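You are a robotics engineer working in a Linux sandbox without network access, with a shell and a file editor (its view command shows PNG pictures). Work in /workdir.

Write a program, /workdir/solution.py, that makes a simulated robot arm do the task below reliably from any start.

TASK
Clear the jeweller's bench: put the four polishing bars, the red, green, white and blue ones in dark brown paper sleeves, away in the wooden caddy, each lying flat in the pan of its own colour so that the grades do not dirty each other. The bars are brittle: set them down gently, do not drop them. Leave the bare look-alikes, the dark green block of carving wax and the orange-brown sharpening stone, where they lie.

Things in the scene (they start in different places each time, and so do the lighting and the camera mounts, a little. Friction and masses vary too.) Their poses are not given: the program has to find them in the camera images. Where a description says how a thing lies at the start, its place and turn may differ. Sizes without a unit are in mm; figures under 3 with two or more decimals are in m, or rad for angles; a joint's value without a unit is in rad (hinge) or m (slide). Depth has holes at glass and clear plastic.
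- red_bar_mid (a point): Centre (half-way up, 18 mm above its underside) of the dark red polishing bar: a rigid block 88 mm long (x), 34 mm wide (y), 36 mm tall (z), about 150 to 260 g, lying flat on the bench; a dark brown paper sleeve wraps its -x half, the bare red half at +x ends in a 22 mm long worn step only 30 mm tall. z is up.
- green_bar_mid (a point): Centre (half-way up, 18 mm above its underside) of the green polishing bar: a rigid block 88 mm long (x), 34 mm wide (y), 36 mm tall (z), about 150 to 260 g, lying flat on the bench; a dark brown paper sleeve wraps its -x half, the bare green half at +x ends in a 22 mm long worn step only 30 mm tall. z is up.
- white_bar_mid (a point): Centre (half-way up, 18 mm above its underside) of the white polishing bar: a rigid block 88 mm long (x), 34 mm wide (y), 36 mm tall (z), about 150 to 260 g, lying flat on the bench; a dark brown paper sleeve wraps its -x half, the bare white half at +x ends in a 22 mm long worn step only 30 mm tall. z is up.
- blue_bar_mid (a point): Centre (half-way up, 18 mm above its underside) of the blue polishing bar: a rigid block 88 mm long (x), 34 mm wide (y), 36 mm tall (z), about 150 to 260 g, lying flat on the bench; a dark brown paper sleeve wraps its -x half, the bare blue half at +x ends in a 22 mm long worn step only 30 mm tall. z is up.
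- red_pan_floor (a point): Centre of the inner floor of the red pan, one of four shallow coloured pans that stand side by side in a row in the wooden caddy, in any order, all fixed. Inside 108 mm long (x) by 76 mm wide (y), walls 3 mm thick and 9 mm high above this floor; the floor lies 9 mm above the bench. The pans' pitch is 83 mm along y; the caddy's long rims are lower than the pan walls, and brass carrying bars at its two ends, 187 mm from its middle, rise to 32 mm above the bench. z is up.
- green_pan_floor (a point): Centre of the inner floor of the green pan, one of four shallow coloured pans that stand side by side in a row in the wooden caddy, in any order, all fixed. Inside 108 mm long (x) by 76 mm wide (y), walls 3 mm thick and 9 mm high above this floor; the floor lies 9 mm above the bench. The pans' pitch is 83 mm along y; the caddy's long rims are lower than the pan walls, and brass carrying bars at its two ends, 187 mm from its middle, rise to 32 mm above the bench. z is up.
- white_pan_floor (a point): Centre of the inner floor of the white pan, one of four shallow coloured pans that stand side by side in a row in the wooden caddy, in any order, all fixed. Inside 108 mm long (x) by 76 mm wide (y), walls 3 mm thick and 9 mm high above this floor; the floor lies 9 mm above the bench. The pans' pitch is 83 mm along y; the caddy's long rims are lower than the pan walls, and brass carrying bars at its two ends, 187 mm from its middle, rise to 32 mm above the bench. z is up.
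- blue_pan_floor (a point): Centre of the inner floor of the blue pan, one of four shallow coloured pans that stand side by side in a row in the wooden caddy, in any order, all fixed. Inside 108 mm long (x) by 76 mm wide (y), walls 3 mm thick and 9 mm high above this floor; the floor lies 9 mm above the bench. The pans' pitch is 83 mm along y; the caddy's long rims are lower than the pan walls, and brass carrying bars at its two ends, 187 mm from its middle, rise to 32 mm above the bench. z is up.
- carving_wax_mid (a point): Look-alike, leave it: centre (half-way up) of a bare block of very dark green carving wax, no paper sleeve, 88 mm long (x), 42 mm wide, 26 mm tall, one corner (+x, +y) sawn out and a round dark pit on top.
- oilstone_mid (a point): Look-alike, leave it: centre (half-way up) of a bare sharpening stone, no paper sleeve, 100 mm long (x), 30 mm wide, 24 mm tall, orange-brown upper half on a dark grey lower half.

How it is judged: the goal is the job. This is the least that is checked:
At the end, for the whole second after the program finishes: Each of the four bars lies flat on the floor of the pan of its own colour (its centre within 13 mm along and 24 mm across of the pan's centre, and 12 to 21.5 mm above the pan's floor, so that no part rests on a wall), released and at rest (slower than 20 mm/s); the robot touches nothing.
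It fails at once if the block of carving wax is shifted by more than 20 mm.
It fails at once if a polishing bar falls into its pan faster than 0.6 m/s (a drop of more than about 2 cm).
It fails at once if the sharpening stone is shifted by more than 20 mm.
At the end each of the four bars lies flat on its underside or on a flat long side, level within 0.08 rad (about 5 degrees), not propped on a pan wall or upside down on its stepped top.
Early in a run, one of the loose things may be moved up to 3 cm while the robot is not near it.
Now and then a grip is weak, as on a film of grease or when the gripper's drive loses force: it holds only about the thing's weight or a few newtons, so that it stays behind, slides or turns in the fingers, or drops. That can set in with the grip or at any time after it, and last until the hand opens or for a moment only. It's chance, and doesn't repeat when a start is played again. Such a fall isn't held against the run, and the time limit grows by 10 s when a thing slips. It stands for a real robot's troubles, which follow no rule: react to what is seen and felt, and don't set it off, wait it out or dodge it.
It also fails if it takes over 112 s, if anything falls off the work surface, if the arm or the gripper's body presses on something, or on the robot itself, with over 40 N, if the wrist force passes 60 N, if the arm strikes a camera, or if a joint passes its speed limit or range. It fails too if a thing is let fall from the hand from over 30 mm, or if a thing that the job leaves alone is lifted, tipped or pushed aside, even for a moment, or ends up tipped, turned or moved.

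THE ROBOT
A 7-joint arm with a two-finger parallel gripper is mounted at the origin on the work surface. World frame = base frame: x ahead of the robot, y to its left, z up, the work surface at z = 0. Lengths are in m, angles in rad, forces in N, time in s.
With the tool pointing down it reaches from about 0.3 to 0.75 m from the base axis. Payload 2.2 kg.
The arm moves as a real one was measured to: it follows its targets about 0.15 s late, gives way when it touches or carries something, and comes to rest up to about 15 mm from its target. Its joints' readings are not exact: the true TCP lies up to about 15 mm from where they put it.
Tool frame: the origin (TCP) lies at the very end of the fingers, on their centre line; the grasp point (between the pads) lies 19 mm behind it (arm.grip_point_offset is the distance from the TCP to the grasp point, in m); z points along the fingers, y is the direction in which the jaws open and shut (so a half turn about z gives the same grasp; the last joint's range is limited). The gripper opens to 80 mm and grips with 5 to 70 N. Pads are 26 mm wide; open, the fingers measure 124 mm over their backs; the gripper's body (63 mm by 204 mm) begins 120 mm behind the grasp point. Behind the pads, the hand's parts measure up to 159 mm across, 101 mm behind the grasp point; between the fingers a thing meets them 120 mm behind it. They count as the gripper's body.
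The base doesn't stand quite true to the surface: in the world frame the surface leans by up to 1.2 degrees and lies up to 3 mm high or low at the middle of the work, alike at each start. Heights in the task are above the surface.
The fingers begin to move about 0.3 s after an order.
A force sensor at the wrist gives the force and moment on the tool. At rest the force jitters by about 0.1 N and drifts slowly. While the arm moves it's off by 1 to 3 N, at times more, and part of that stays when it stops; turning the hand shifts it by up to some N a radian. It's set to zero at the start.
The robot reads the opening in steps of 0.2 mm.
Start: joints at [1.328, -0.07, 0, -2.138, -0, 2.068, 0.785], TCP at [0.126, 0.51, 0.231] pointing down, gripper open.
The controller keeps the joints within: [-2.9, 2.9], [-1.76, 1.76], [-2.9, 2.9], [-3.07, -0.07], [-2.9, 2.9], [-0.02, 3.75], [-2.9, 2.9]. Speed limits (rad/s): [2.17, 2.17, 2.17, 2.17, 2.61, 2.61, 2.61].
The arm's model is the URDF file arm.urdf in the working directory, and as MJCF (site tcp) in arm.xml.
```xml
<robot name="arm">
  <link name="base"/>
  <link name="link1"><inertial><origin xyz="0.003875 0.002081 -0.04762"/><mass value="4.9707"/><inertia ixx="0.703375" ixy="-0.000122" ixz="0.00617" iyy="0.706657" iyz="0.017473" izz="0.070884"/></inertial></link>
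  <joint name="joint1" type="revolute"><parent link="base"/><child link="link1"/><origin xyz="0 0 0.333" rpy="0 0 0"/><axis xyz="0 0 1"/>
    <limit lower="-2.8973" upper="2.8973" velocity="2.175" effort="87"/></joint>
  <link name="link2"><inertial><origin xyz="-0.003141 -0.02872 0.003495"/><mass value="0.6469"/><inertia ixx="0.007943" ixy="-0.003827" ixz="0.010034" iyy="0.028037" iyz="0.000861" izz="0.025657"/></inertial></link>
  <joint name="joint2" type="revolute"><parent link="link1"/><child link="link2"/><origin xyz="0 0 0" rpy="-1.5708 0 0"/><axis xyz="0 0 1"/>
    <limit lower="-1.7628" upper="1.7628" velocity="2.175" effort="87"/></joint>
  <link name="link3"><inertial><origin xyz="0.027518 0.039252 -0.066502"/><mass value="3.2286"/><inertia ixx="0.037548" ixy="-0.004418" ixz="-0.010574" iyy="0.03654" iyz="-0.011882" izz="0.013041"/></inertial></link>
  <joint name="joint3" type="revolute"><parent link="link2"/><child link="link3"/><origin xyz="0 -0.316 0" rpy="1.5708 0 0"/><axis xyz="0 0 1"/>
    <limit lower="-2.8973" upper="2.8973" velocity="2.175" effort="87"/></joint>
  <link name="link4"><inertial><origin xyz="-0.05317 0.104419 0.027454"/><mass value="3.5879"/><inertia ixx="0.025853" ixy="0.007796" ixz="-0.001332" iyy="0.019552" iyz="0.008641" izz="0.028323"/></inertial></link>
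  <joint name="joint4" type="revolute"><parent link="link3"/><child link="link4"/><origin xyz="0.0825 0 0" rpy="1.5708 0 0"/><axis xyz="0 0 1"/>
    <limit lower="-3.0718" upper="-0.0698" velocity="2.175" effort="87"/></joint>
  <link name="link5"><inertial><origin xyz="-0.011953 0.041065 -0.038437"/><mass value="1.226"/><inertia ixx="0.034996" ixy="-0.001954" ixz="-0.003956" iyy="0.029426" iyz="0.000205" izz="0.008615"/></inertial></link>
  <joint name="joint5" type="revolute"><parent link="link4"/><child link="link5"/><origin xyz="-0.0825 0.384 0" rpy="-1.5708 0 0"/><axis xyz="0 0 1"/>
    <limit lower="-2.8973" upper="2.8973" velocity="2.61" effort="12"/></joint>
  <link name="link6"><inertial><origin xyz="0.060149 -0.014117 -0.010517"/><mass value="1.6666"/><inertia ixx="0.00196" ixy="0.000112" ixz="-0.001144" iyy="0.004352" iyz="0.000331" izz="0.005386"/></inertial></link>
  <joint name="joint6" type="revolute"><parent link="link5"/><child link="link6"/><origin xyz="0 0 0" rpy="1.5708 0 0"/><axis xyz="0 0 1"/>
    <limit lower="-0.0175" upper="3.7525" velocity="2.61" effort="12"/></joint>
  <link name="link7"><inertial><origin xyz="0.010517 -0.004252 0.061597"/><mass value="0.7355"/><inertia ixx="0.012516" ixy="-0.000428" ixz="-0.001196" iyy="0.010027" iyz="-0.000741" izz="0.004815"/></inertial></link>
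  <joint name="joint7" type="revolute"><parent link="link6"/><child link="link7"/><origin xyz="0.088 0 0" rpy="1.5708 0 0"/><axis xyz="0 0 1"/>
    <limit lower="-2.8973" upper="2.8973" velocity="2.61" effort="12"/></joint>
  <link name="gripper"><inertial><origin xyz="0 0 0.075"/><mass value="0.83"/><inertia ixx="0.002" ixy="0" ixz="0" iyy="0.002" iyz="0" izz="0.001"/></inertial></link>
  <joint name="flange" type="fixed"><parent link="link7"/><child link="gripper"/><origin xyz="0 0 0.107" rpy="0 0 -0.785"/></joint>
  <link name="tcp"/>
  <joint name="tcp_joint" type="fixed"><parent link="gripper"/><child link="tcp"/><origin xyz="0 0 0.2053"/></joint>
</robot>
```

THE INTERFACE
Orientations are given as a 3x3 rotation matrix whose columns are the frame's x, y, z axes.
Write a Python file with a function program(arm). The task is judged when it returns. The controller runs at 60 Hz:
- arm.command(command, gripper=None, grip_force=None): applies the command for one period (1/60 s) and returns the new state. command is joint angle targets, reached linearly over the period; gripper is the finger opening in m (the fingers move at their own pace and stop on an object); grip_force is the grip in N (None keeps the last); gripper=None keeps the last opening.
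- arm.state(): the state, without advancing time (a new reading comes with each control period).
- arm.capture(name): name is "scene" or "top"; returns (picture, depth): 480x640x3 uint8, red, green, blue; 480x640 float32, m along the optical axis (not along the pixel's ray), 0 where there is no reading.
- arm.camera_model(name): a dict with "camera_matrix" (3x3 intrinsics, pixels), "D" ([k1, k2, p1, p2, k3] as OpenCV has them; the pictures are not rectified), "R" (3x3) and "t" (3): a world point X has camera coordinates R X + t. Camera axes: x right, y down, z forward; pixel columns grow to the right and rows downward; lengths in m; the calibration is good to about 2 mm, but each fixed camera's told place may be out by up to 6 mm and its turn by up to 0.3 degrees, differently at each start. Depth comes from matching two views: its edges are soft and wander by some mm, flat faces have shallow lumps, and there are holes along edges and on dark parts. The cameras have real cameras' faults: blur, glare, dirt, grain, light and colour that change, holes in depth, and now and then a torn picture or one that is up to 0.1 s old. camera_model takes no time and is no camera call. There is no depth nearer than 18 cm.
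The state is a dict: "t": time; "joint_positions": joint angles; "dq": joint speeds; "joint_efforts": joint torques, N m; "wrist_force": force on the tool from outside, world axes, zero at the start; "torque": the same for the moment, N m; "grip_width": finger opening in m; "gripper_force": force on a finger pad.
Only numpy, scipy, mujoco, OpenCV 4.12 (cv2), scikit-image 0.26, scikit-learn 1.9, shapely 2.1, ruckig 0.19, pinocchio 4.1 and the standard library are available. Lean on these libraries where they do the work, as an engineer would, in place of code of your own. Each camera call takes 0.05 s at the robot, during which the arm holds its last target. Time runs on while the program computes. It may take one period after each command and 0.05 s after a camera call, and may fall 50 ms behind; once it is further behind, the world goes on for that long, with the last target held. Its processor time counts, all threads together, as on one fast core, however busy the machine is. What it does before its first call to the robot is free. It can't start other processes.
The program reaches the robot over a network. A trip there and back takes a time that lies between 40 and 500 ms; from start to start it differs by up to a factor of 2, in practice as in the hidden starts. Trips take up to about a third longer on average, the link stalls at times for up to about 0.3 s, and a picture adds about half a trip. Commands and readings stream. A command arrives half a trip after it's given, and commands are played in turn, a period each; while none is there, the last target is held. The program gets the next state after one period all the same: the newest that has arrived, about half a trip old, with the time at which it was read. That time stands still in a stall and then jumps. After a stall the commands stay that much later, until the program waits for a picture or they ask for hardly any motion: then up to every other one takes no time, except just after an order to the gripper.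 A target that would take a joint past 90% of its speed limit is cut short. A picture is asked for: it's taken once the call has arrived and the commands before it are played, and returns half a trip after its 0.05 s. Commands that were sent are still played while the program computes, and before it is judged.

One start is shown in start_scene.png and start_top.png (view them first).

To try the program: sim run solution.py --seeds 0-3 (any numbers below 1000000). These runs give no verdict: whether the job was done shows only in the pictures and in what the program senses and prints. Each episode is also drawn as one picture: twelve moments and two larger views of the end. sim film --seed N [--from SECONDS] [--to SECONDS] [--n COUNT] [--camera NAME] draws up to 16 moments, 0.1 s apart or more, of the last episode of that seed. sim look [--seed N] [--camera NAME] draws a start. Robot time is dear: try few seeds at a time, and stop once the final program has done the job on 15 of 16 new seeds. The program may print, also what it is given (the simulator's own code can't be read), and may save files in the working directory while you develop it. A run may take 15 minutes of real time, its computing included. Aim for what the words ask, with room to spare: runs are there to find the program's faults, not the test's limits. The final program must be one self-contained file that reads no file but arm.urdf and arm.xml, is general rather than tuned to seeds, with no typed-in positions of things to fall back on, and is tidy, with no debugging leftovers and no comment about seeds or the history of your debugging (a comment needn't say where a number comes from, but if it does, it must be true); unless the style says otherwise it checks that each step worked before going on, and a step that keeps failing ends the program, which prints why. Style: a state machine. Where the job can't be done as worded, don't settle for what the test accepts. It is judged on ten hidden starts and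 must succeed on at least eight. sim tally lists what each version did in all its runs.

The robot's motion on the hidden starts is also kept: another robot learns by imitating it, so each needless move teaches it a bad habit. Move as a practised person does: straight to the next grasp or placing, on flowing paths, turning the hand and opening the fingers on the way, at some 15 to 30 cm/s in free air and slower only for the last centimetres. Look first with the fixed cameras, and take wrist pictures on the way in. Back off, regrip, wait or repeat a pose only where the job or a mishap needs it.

View /workdir/start_scene.png

View /workdir/start_top.png

```bash
cd /workdir; ls -la; cat arm.xml; sim --help; nproc; python -V
```

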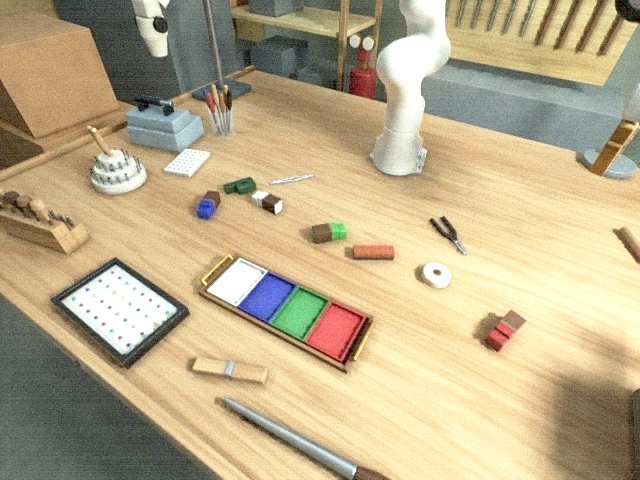

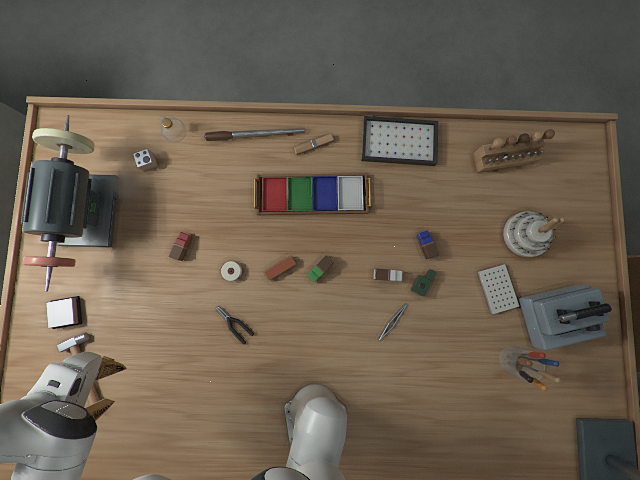

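```text
total 1028
drwxr-xr-x  3 agent agent   4096 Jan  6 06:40 .
drwxr-xr-x 23 root  root    4096 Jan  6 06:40 ..
-rw-r--r--  1 agent agent   3568 Jan  1  1970 arm.urdf
-rw-r--r--  1 agent agent   2539 Jan  1  1970 arm.xml
drwxr-xr-x  2 agent agent   4096 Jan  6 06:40 pics
-rw-r--r--  1 agent agent 601013 Jan  1  1970 start_scene.png
-rw-r--r--  1 agent agent 428809 Jan  1  1970 start_top.png
<mujoco model="arm">
  <compiler angle="radian" eulerseq="XYZ"/>
  <worldbody>
    <body name="link1" pos="0 0 0.333" euler="0 0 0">
      <joint name="joint1" axis="0 0 1" range="-2.8973 2.8973" armature="0.178"/>
      <inertial pos="0.003875 0.002081 -0.04762" mass="4.9707" fullinertia="0.703375 0.706657 0.070884 -0.000122 0.00617 0.017473"/>
      <body name="link2" pos="0 0 0" euler="-1.5708 0 0">
        <joint name="joint2" axis="0 0 1" range="-1.7628 1.7628" armature="0.224"/>
        <inertial pos="-0.003141 -0.02872 0.003495" mass="0.6469" fullinertia="0.007943 0.028037 0.025657 -0.003827 0.010034 0.000861"/>
        <body name="link3" pos="0 -0.316 0" euler="1.5708 0 0">
          <joint name="joint3" axis="0 0 1" range="-2.8973 2.8973" armature="0.163"/>
          <inertial pos="0.027518 0.039252 -0.066502" mass="3.2286" fullinertia="0.037548 0.03654 0.013041 -0.004418 -0.010574 -0.011882"/>
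          <body name="link4" pos="0.0825 0 0" euler="1.5708 0 0">
            <joint name="joint4" axis="0 0 1" range="-3.0718 -0.0698" armature="0.0147"/>
            <inertial pos="-0.05317 0.104419 0.027454" mass="3.5879" fullinertia="0.025853 0.019552 0.028323 0.007796 -0.001332 0.008641"/>
            <body name="link5" pos="-0.0825 0.384 0" euler="-1.5708 0 0">
              <joint name="joint5" axis="0 0 1" range="-2.8973 2.8973" armature="0.0793"/>
              <inertial pos="-0.011953 0.041065 -0.038437" mass="1.226" fullinertia="0.034996 0.029426 0.008615 -0.001954 -0.003956 0.000205"/>
              <body name="link6" pos="0 0 0" euler="1.5708 0 0">
                <joint name="joint6" axis="0 0 1" range="-0.0175 3.7525" armature="0.0414"/>
                <inertial pos="0.060149 -0.014117 -0.010517" mass="1.6666" fullinertia="0.00196 0.004352 0.005386 0.000112 -0.001144 0.000331"/>
                <body name="link7" pos="0.088 0 0" euler="1.5708 0 0">
                  <joint name="joint7" axis="0 0 1" range="-2.8973 2.8973" armature="0.0268"/>
                  <inertial pos="0.010517 -0.004252 0.061597" mass="0.7355" fullinertia="0.012516 0.010027 0.004815 -0.000428 -0.001196 -0.000741"/>
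                  <body name="gripper" pos="0 0 0.107" euler="0 0 -0.785">
                    <inertial pos="0 0 0.075" mass="0.83" diaginertia="0.002 0.002 0.001"/>
                    <site name="tcp" pos="0 0 0.2053"/>
                  </body>
                </body>
              </body>
            </body>
          </body>
        </body>
      </body>
    </body>
  </worldbody>
</mujoco>usage: sim [-h] {run,look,film,tally} ...

positional arguments:
  {run,look,film,tally}

options:
  -h, --help            show this help message and exit
4
Python 3.13.15
```

```bash
cd /workdir; for c in run look film tally; do sim $c --help; done; ls pics; sim tally
```

```text
usage: sim run [-h] [--seeds SEEDS] [--film] program

positional arguments:
  program

options:
  -h, --help     show this help message and exit
  --seeds SEEDS
  --film
usage: sim look [-h] [--seed SEED] [--camera CAMERA]

options:
  -h, --help       show this help message and exit
  --seed SEED
  --camera CAMERA
usage: sim film [-h] [--seed SEED] [--from START] [--to STOP] [--n N]
                [--camera CAMERA]

options:
  -h, --help       show this help message and exit
  --seed SEED
  --from START
  --to STOP
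  --n N
  --camera CAMERA
usage: sim tally [-h] [program]

positional arguments:
  program

options:
  -h, --help  show this help message and exit
no runs yet
```

```bash
cd /workdir; mkdir -p data; cat > grab.py <<'E'
import numpy as np, pickle, time, os
def program(arm):
    out={}
    s=arm.state(); print(s)
    for n in ("top","scene"):
        out[n+"_model"]=arm.camera_model(n)
        out[n]=[]
    for k in range(3):
        for n in ("top","scene"):
            out[n].append(arm.capture(n)); print(n,arm.state()["t"])
    print(out["top_model"],out["scene_model"], [a for a in dir(arm) if not a.startswith('_')], arm.grip_point_offset)
    i=len(os.listdir("data"))
    pickle.dump(out,open(f"data/g{int(time.time()*1000)%100000000}.pkl","wb"))
E
time sim run grab.py --seeds 0-3; ls data pics; for s in 4 5 6 7; do sim look --seed $s --camera top; done
```

```text
seed 0: ran (2.13 s)
  peaks (forces smoothed over 0.04 s; joint_speed as a share of its limit): {'wrist_N': 0.04, 'joint_speed': 0.0}
  printed:
    {'t': 0.0, 'joint_positions': array([ 1.32799613e+00, -7.09129319e-02,  7.59298366e-06, -2.14023251e+00,
           -3.16581026e-07,  2.06793949e+00,  7.85007608e-01]), 'dq': array([-0.00371854, -0.00132142, -0.00296314,  0.00030813,  0.00194854,
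            0.00595563,  0.0006257 ]), 'joint_efforts': array([ 1.66804955e-01, -2.77618415e+01,  1.21700966e-01,  2.29886528e+01,
            5.71838056e-01,  2.46688119e+00,  2.19669273e-02]), 'wrist_force': array([0., 0., 0.]), 'torque': array([-0.00252543, -0.00163354, -0.00379865]), 'gripper_force': 0.0, 'grip_width': 0.080541}
    top 0.1167
    scene 0.25
    top 0.3833
    scene 0.525
    top 0.6667
    scene 0.8
    {'camera_matrix': array([[366.18,   0.  , 321.49],
           [  0.  , 366.23, 235.12],
           [  0.  ,   0.  ,   1.  ]]), 'D': array([-0.03299,  0.0374 ,  0.00034, -0.00014, -0.01302]), 'R': array([[-0.00735081, -0.99996578,  0.00379566],
           [-0.99165282,  0.00680096, -0.12875723],
           [ 0.12872701, -0.00471045, -0.99166888]]), 't': array([0.00429677, 0.52505347, 1.12287123])} {'camera_matrix': array([[348.66666667,   0.        , 319.83333333],
           [  0.        , 348.66666667, 239.83333333],
           [  0.        ,   0.        ,   1.        ]]), 'D': array([0., 0., 0., 0., 0.]), 'R': array([[-0.54485273,  0.83852705,  0.00280783],
           [ 0.62663437,  0.40939094, -0.66312022],
           [-0.55719374, -0.35954338, -0.74850764]]), 't': array([ 0.2641189 , -0.29787652,  1.17047186])} ['PlanningError', 'camera_model', 'capture', 'command', 'grip_point_offset', 'state'] 0.0189
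seed 1: ran (2.02 s)
  peaks (forces smoothed over 0.04 s; joint_speed as a share of its limit): {'wrist_N': 0.04, 'joint_speed': 0.0}
  printed:
    {'t': 0.0, 'joint_positions': array([ 1.32800097e+00, -7.09084880e-02,  8.30586267e-07, -2.14023734e+00,
            1.05320918e-06,  2.06795232e+00,  7.84998023e-01]), 'dq': array([-0.00315386,  0.00011266,  0.0044042 ,  0.00364875,  0.00243326,
            0.0030245 ,  0.00173201]), 'joint_efforts': array([ 1.68115833e-01, -2.77520873e+01,  1.26390156e-01,  2.30002640e+01,
            5.80526955e-01,  2.47062748e+00,  2.18142031e-02]), 'wrist_force': array([0., 0., 0.]), 'torque': array([ 0.00374854, -0.0085765 ,  0.00253744]), 'gripper_force': 0.0, 'grip_width': 0.080541}
    top 0.0917
    scene 0.2167
    top 0.3333
    scene 0.45
    top 0.5667
    scene 0.6917
    {'camera_matrix': array([[366.18,   0.  , 321.49],
           [  0.  , 366.23, 235.12],
           [  0.  ,   0.  ,   1.  ]]), 'D': array([-0.03299,  0.0374 ,  0.00034, -0.00014, -0.01302]), 'R': array([[-2.03553022e-02, -9.99792703e-01, -4.62060714e-04],
           [-9.90382216e-01,  2.02269655e-02, -1.36871971e-01],
           [ 1.36852944e-01, -2.32845361e-03, -9.90588638e-01]]), 't': array([0.02414221, 0.518476  , 1.1424604 ])} {'camera_matrix': array([[348.66666667,   0.        , 319.83333333],
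           [  0.        , 348.66666667, 239.83333333],
           [  0.        ,   0.        ,   1.        ]]), 'D': array([0., 0., 0., 0., 0.]), 'R': array([[-5.02189146e-01,  8.64757501e-01,  7.25264160e-04],
           [ 6.38949528e-01,  3.71620950e-01, -6.73529042e-01],
           [-5.82708815e-01, -3.37775567e-01, -7.39160404e-01]]), 't': array([ 0.23745178, -0.30890683,  1.14902928])} ['PlanningError', 'camera_model', 'capture', 'command', 'grip_point_offset', 'state'] 0.0189
seed 2: ran (2.13 s)
  peaks (forces smoothed over 0.04 s; joint_speed as a share of its limit): {'wrist_N': 0.04, 'joint_speed': 0.0}
  printed:
    {'t': 0.0, 'joint_positions': array([ 1.32800750e+00, -7.09083220e-02,  3.94928348e-06, -2.14023297e+00,
           -4.22241458e-06,  2.06795621e+00,  7.85001255e-01]), 'dq': array([ 0.00255018,  0.00165337,  0.00254907, -0.00250706,  0.00195657,
            0.00105417,  0.00053835]), 'joint_efforts': array([ 1.66628986e-01, -2.77610406e+01,  1.11811763e-01,  2.29885464e+01,
            5.74510317e-01,  2.46754320e+00,  1.14162399e-02]), 'wrist_force': array([0., 0., 0.]), 'torque': array([ 0.00094406,  0.00492521, -0.00268246]), 'gripper_force': 0.0, 'grip_width': 0.080541}
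    top 0.1083
    scene 0.25
    top 0.3917
    scene 0.525
    top 0.6667
    scene 0.8
    {'camera_matrix': array([[366.18,   0.  , 321.49],
           [  0.  , 366.23, 235.12],
           [  0.  ,   0.  ,   1.  ]]), 'D': array([-0.03299,  0.0374 ,  0.00034, -0.00014, -0.01302]), 'R': array([[ 0.01191933, -0.99951735,  0.02868786],
           [-0.99110981, -0.01561135, -0.13212734],
           [ 0.13251143, -0.02685795, -0.99081753]]), 't': array([-0.00631535,  0.52591063,  1.15049643])} {'camera_matrix': array([[348.66666667,   0.        , 319.83333333],
           [  0.        , 348.66666667, 239.83333333],
           [  0.        ,   0.        ,   1.        ]]), 'D': array([0., 0., 0., 0., 0.]), 'R': array([[-0.54436307,  0.83858725, -0.02098292],
           [ 0.62394102,  0.38805433, -0.67831515],
           [-0.56068392, -0.38234182, -0.73447143]]), 't': array([ 0.28336162, -0.30293167,  1.17407279])} ['PlanningError', 'camera_model', 'capture', 'command', 'grip_point_offset', 'state'] 0.0189
seed 3: ran (1.96 s)
  peaks (forces smoothed over 0.04 s; joint_speed as a share of its limit): {'wrist_N': 0.04, 'joint_speed': 0.0}
  printed:
    {'t': 0.0, 'joint_positions': array([ 1.32800280e+00, -7.09091945e-02, -8.93894648e-07, -2.14023352e+00,
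            7.57948348e-06,  2.06794976e+00,  7.85002784e-01]), 'dq': array([ 5.34510851e-04,  2.41548941e-03, -5.27131255e-04, -1.60796776e-03,
            8.57257236e-05, -2.25619551e-03,  3.47751390e-05]), 'joint_efforts': array([ 1.76532020e-01, -2.77568752e+01,  1.16904313e-01,  2.29796383e+01,
            5.74256726e-01,  2.47320477e+00,  2.38499421e-02]), 'wrist_force': array([0., 0., 0.]), 'torque': array([-0.00249482, -0.00346825, -0.00530356]), 'gripper_force': 0.0, 'grip_width': 0.080541}
    top 0.0917
    scene 0.2
    top 0.3167
    scene 0.425
    top 0.5333
    scene 0.6417
    {'camera_matrix': array([[366.18,   0.  , 321.49],
           [  0.  , 366.23, 235.12],
           [  0.  ,   0.  ,   1.  ]]), 'D': array([-0.03299,  0.0374 ,  0.00034, -0.00014, -0.01302]), 'R': array([[ 0.0233693 , -0.99970984, -0.00584118],
           [-0.99439422, -0.02264157, -0.1032836 ],
           [ 0.10312138,  0.0082221 , -0.9946348 ]]), 't': array([0.01490116, 0.5059874 , 1.16229372])} {'camera_matrix': array([[348.66666667,   0.        , 319.83333333],
           [  0.        , 348.66666667, 239.83333333],
           [  0.        ,   0.        ,   1.        ]]), 'D': array([0., 0., 0., 0., 0.]), 'R': array([[-0.53213208,  0.84658918, -0.01105533],
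           [ 0.63216173,  0.38859774, -0.67034569],
           [-0.56321133, -0.3637012 , -0.7419666 ]]), 't': array([ 0.2760662 , -0.3084746 ,  1.17086833])} ['PlanningError', 'camera_model', 'capture', 'command', 'grip_point_offset', 'state'] 0.0189
4 run
data:
g17665779.pkl
g17665940.pkl
g17666226.pkl
g17666718.pkl

pics:
picture: /workdir/pics/look_1.png
picture: /workdir/pics/look_2.png
picture: /workdir/pics/look_3.png
picture: /workdir/pics/look_4.png

real	0m14.273s
user	0m0.034s
sys	0m0.004s
```

```bash
cd /workdir; cat > v.py <<'E'
import pickle,glob,cv2,numpy as np
fs=sorted(glob.glob('data/g*.pkl'))
D=[pickle.load(open(f,'rb')) for f in fs]
for n in('top','scene'):
    im=[d[n][0][0][...,::-1] for d in D]
    cv2.imwrite(f'pics/{n}.png',np.vstack([np.hstack(im[:2]),np.hstack(im[2:4])]))
im=[cv2.imread(f'pics/look_{i}.png') for i in (1,2,3,4)]
print(im[0].shape)
cv2.imwrite('pics/looks.png',np.vstack([np.hstack(im[:2]),np.hstack(im[2:4])]))
E
python v.py
```

View /workdir/pics/top.png

View /workdir/pics/scene.png

View /workdir/pics/looks.png

```text
(480, 640, 3)
```

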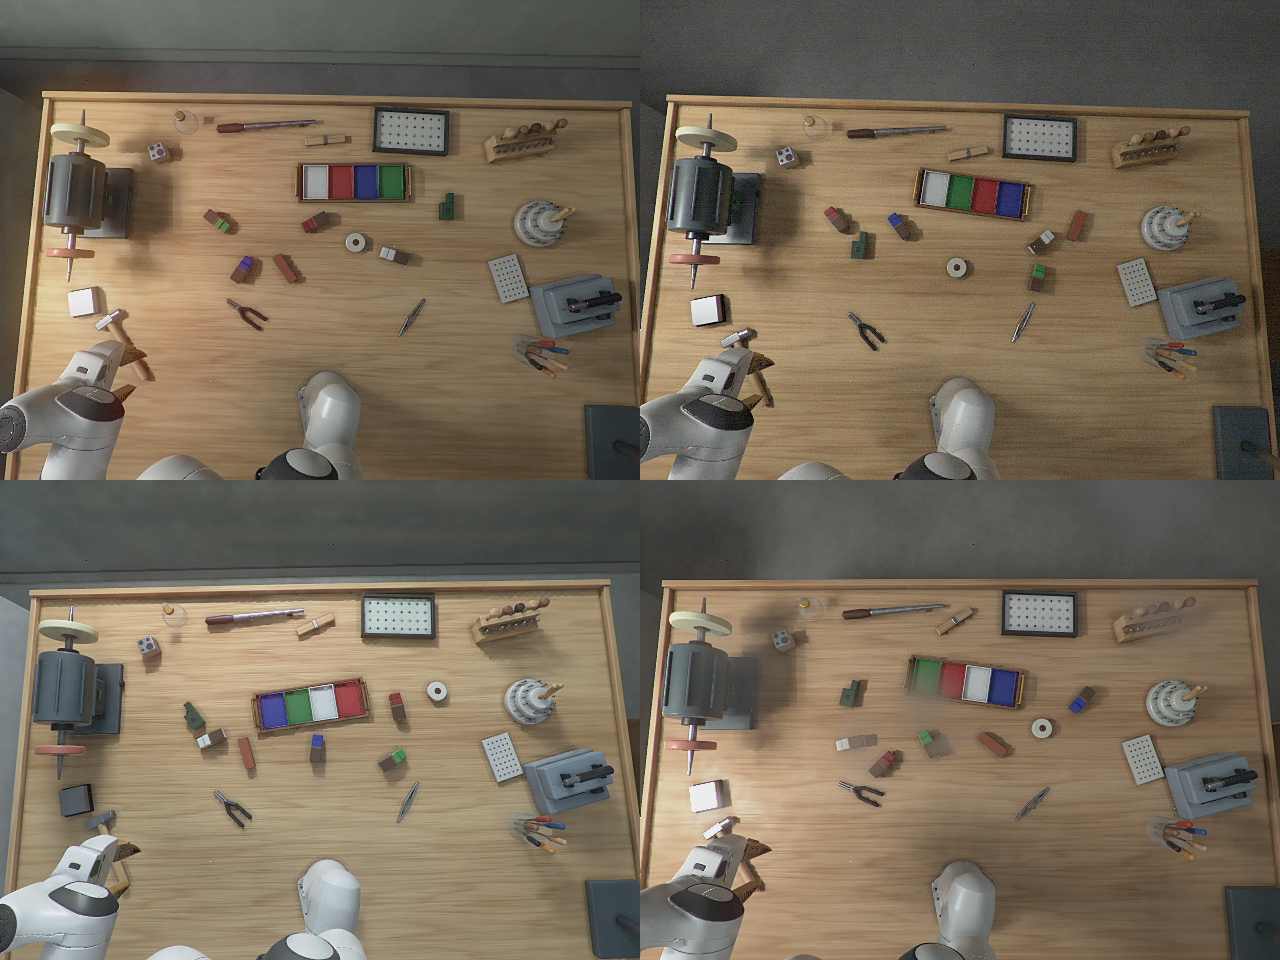

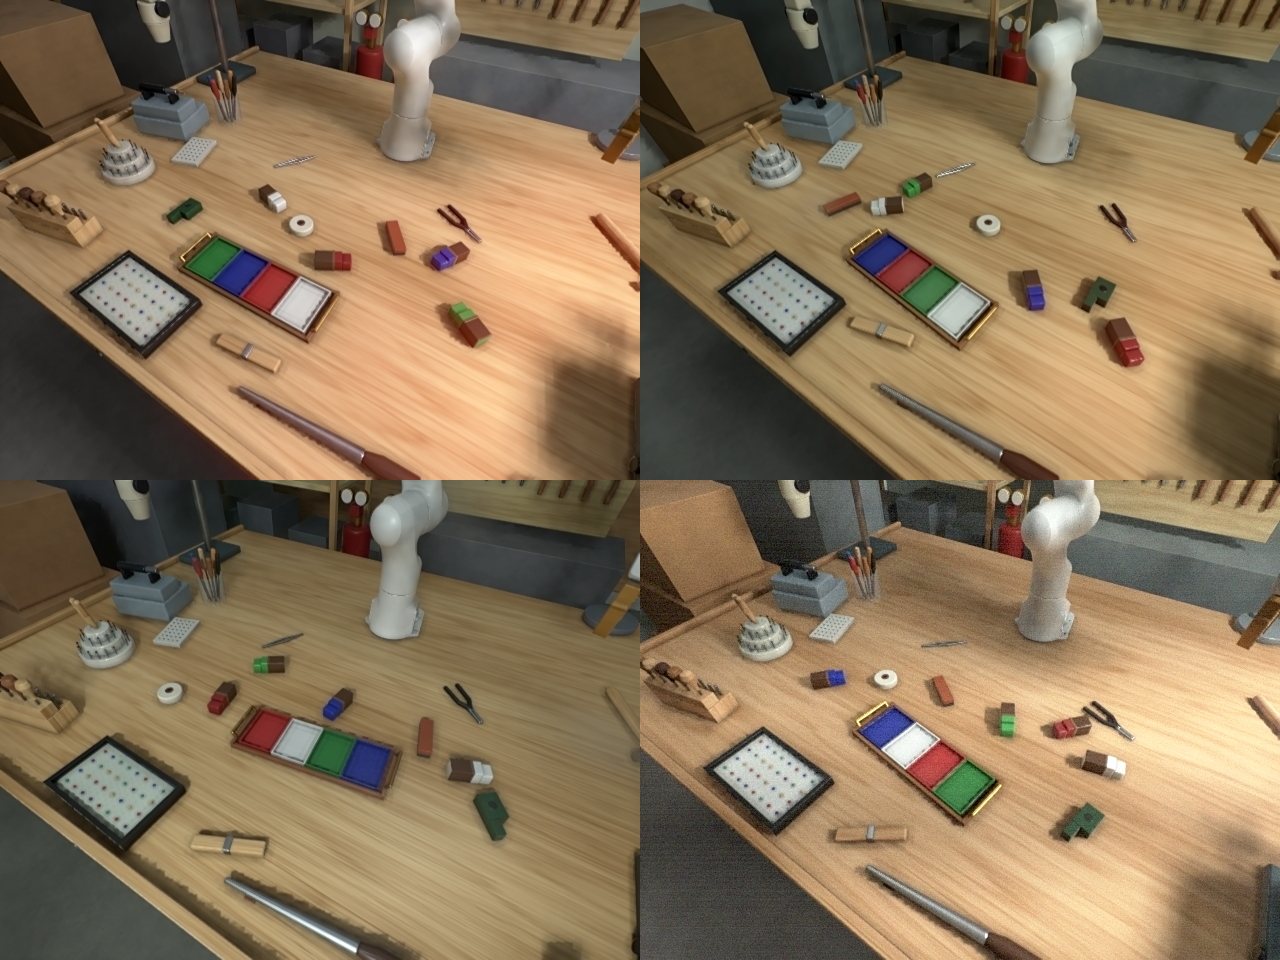

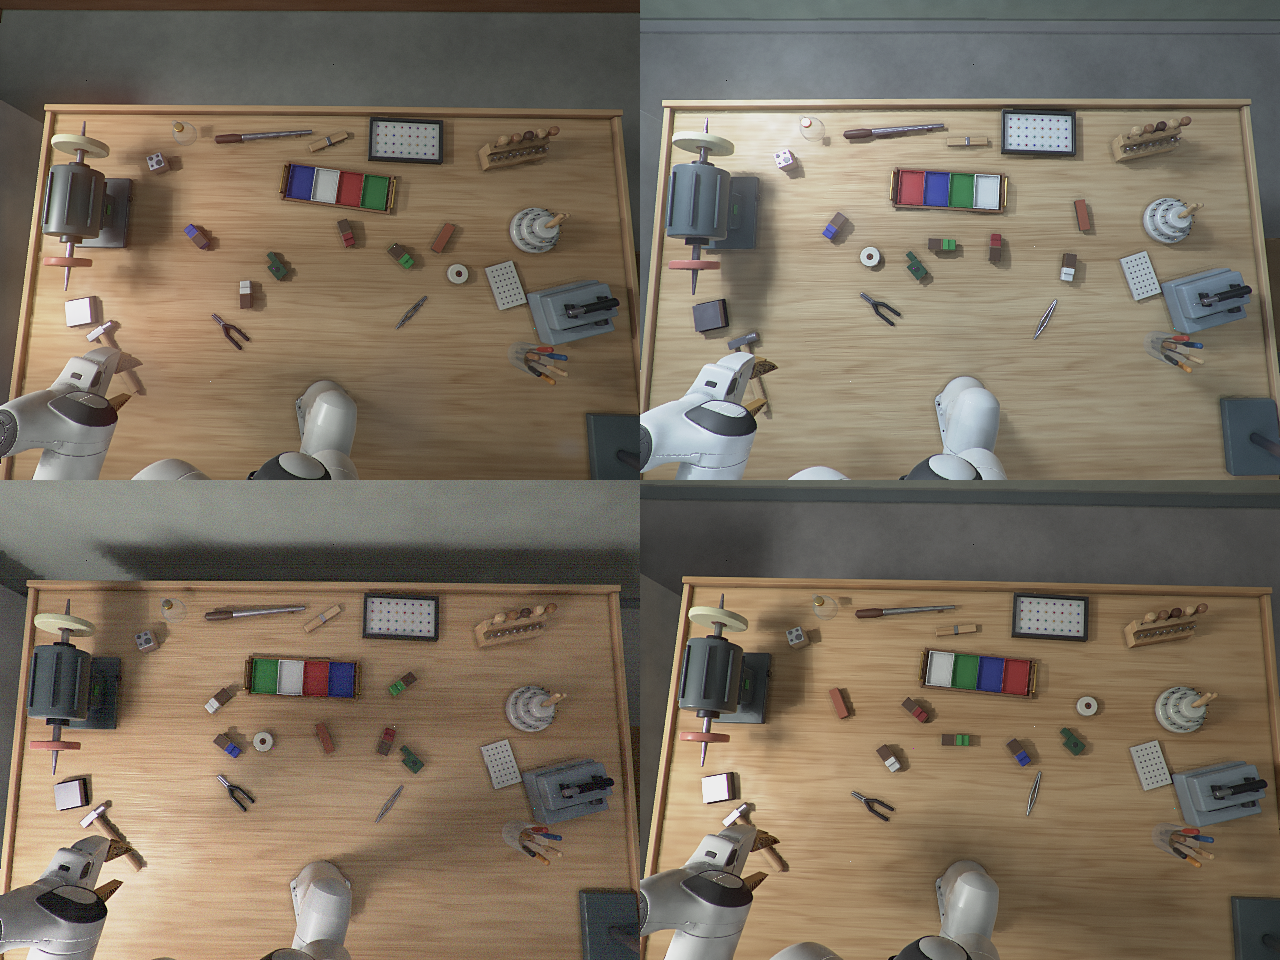

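```bash
cd /workdir; cat > v2.py <<'E'
import pickle,glob,cv2,numpy as np
fs=sorted(glob.glob('data/g*.pkl'))
D=[pickle.load(open(f,'rb')) for f in fs]
def cloud(m,dep):
    v,u=np.mgrid[:480,:640]
    n=cv2.undistortPoints(np.stack([u,v],-1).reshape(-1,1,2).astype(np.float64),m['camera_matrix'],m['D']).reshape(480,640,2)
    P=np.dstack([n*dep[...,None],dep])
    return (P-m['t'])@m['R']
if __name__=='__main__':
  for n in('top','scene'):
    rows=[]
    for d in D:
        m=d[n+'_model']; im,dep=d[n][0]
        P=cloud(m,dep); ok=(dep>0)&(P[...,0]>0.2)&(P[...,0]<0.75)&(abs(P[...,1])<0.45)
        Q=P[ok]; w=np.abs(Q[:,2])<0.03
        for th in (0.01,0.005,0.004):
            A=np.c_[Q[:,0]-0.5,Q[:,1],np.ones(len(Q))]; c=np.linalg.lstsq(A[w],Q[w,2],rcond=None)[0]; w=abs(A@c-Q[:,2])<th
        print(n,c,np.std((A@c-Q[:,2])[w]),-m['R'].T@m['t'])
        H=P[...,2]-(c[0]*(P[...,0]-.5)+c[1]*P[...,1]+c[2])
        h=cv2.applyColorMap(np.clip((H+0.01)/0.055*255,0,255).astype(np.uint8),cv2.COLORMAP_TURBO); h[dep==0]=0
        sl=(slice(150,310),slice(170,490)) if n=='top' else (slice(160,380),slice(150,550))
        f=2.5 if n=='top' else 2
        rows.append(cv2.resize(np.hstack([im[sl][...,::-1],h[sl]]),None,fx=f,fy=f,interpolation=cv2.INTER_NEAREST))
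    cv2.imwrite(f'pics/h_{n}.png',np.vstack(rows))
E
python v2.py
```

View /workdir/pics/h_top.png

View /workdir/pics/h_scene.png

```text
top [ 0.00962071 -0.00473096  0.00322891] 0.0021297861028085788 [0.38294538 0.01679668 1.20840502]
top [ 0.01271929 -0.00261582  0.00684069] 0.002113365206452812 [0.36885653 0.03279785 1.20960038]
top [ 0.00591501  0.00245109 -0.00320667] 0.0021078934330803663 [0.35763177 0.01631018 1.20268428]
top [ 0.00854368 -0.0003293   0.00206824] 0.002104712311150991 [0.37615849 0.00601498 1.18110458]
scene [ 0.00979529 -0.00516668 -0.00158625] 0.0017701734493519008 [1.00135582 0.3120041  0.66501258]
scene [ 0.00670437  0.00089087 -0.00454197] 0.0017621339041507065 [1.00154683 0.32882763 0.66278554]
scene [ 0.00677651 -0.00108551  0.00209953] 0.0016674972525953951 [0.98617107 0.29757206 0.64108702]
scene [0.001789   0.00124881 0.00612225] 0.0017266535813655972 [0.98274517 0.32131252 0.67783759]
```

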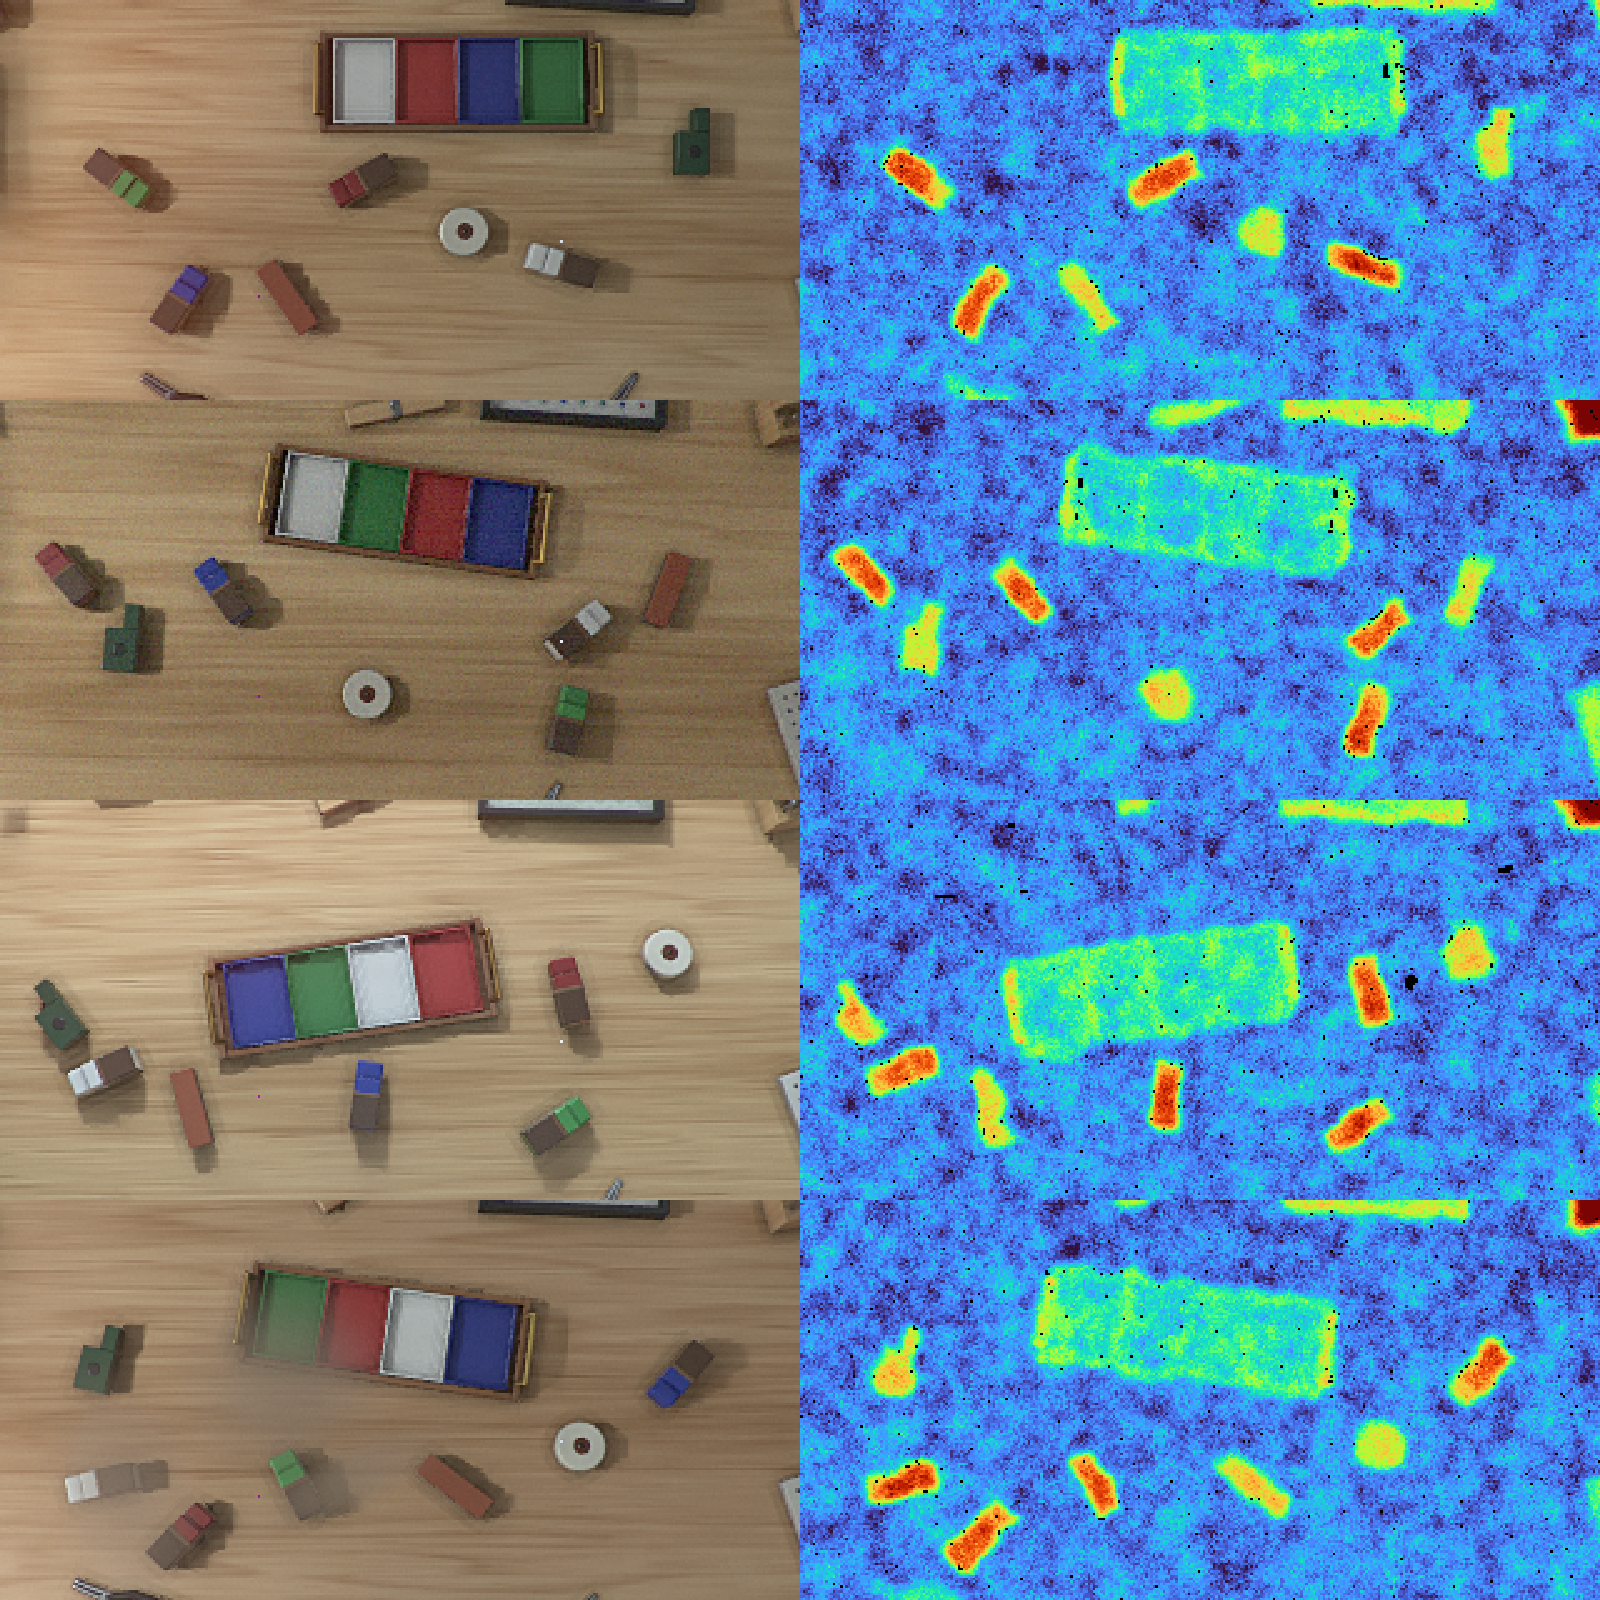

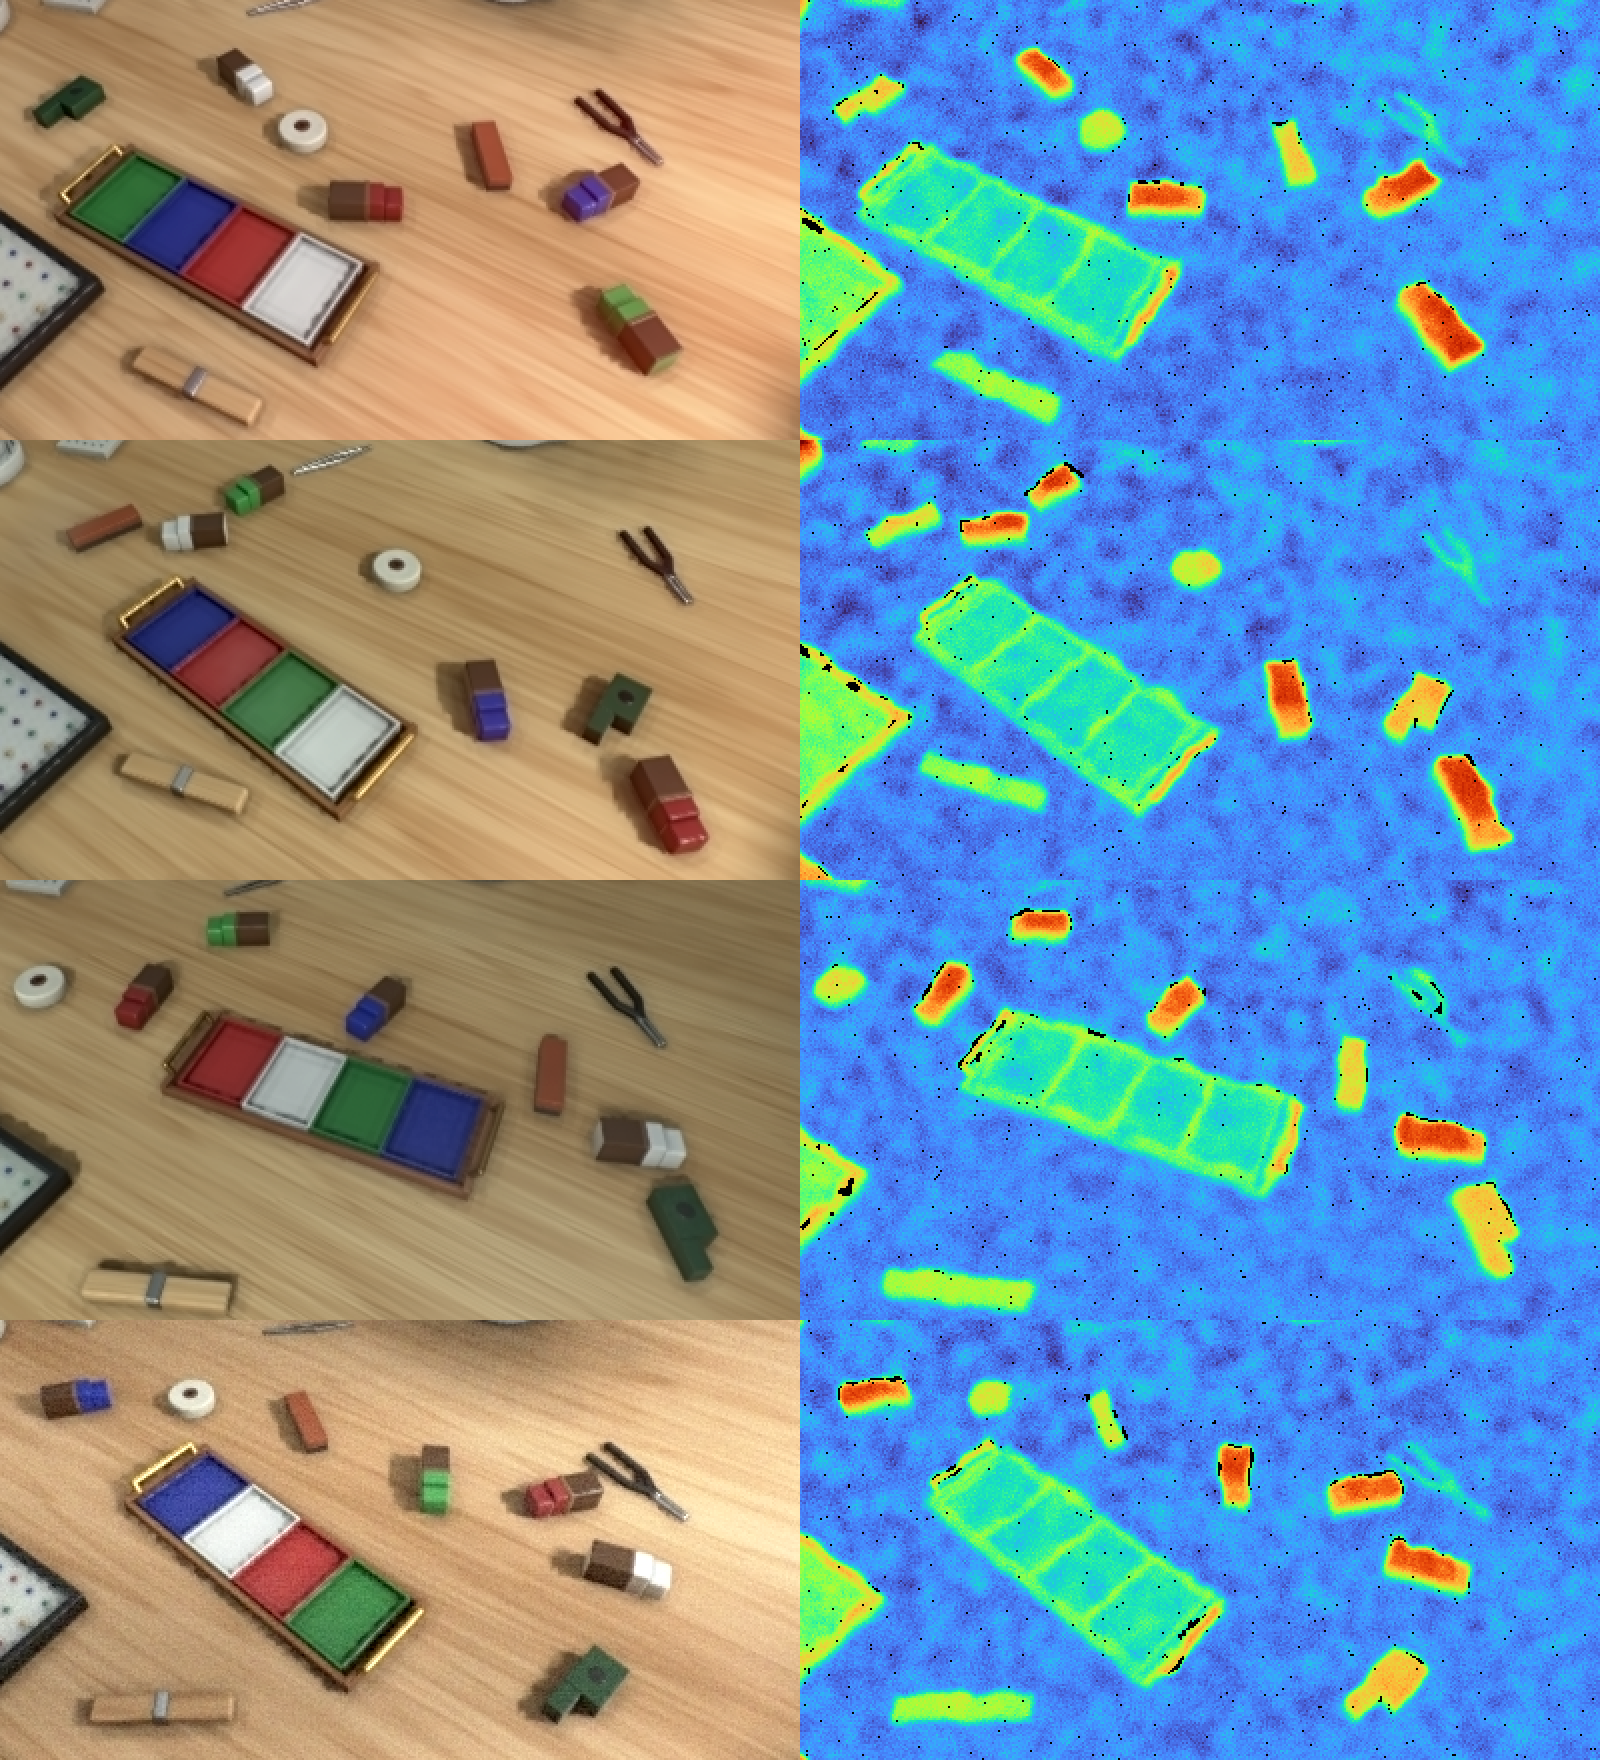

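```bash
cd /workdir; cat > probe.py <<'E'
import numpy as np, pickle, time, mujoco
from scipy.spatial.transform import Rotation as Rot
M=mujoco.MjModel.from_xml_path("arm.xml"); Dd=mujoco.MjData(M)
def fk(q):
    Dd.qpos[:]=q; mujoco.mj_kinematics(M,Dd); mujoco.mj_comPos(M,Dd)
    J=np.zeros((6,7)); mujoco.mj_jacSite(M,Dd,J[:3],J[3:],0)
    return Dd.site_xpos[0].copy(),Dd.site_xmat[0].reshape(3,3).copy(),J
def down(y): return np.array([[np.cos(y),np.sin(y),0],[np.sin(y),-np.cos(y),0],[0,0,-1]])
def ik(p,R,q):
    q=q.copy()
    for _ in range(3):
        a,B,J=fk(q); e=np.r_[p-a,Rot.from_matrix(R@B.T).as_rotvec()]
        J=np.vstack([J,np.eye(7)[2]]); q+=np.linalg.solve(J,np.r_[e,-q[2]])
    return q
def program(arm):
    log=[];caps=[]
    q=np.array(arm.state()['joint_positions']); p,R,_=fk(q); yaw=np.arctan2(R[1,0],R[0,0])
    def cmd(q,g=None):
        s=arm.command(q,gripper=g); log.append((q.copy(),g,s))
    def cap(names=('scene','top')):
        for n in names:
            caps.append((n,arm.capture(n),arm.state(),len(log)))
    cap()
    W=[(.42,.33,.075,.9,.06),(.45,.1,.075,-.6,.06),(.40,-.33,.075,-1.2,.06),(.48,-.15,.075,.5,.06),(.62,-.12,.075,0,.034),(.62,.12,.075,0,.034),
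       (.66,.2,.25,0,.06),(.66,.2,.25,.45,.06),(.66,.2,.25,1.1,.06),(.66,.2,.25,1.9,.06),(.66,.2,.25,2.7,.06),(.66,.2,.25,.3,.08),(.66,.2,.25,.3,0.0)]
    for x,y,z,a,g in W:
        p1=np.array([x,y,z]); T=max(np.linalg.norm(p1-p)/.18,abs(a-yaw)/.9,.5); n=int(T*60)
        for i in range(1,n+1):
            u=i/n; s=u**3*(10-15*u+6*u*u)
            pp=p+(p1-p)*s+np.array([0,0,.04*np.sin(np.pi*s)**.7 if z<.1 and i<n else 0])
            q=ik(pp,down(yaw+(a-yaw)*s),q); cmd(q,g)
        p,yaw=p1,a
        for i in range(50): cmd(q,g)
        cap()
    pickle.dump(dict(log=log,caps=caps,models={n:arm.camera_model(n) for n in('top','scene')}),open(f"data/p{int(time.time()*1000)%100000000}.pkl","wb"))
E
time sim run probe.py --seeds 0; ls data
```

```text
seed 0: ran (33.91 s, 0.34 s of it while the program computed)
  peaks (forces smoothed over 0.04 s; joint_speed as a share of its limit): {'wrist_N': 3.47, 'joint_speed': 0.64}
seed 0 drawn, picture: /workdir/pics/film_5_0.png
1 run
g17665779.pkl
g17665940.pkl
g17666226.pkl
g17666718.pkl
p17867390.pkl

real	1m1.197s
user	0m0.054s
sys	0m0.009s
```

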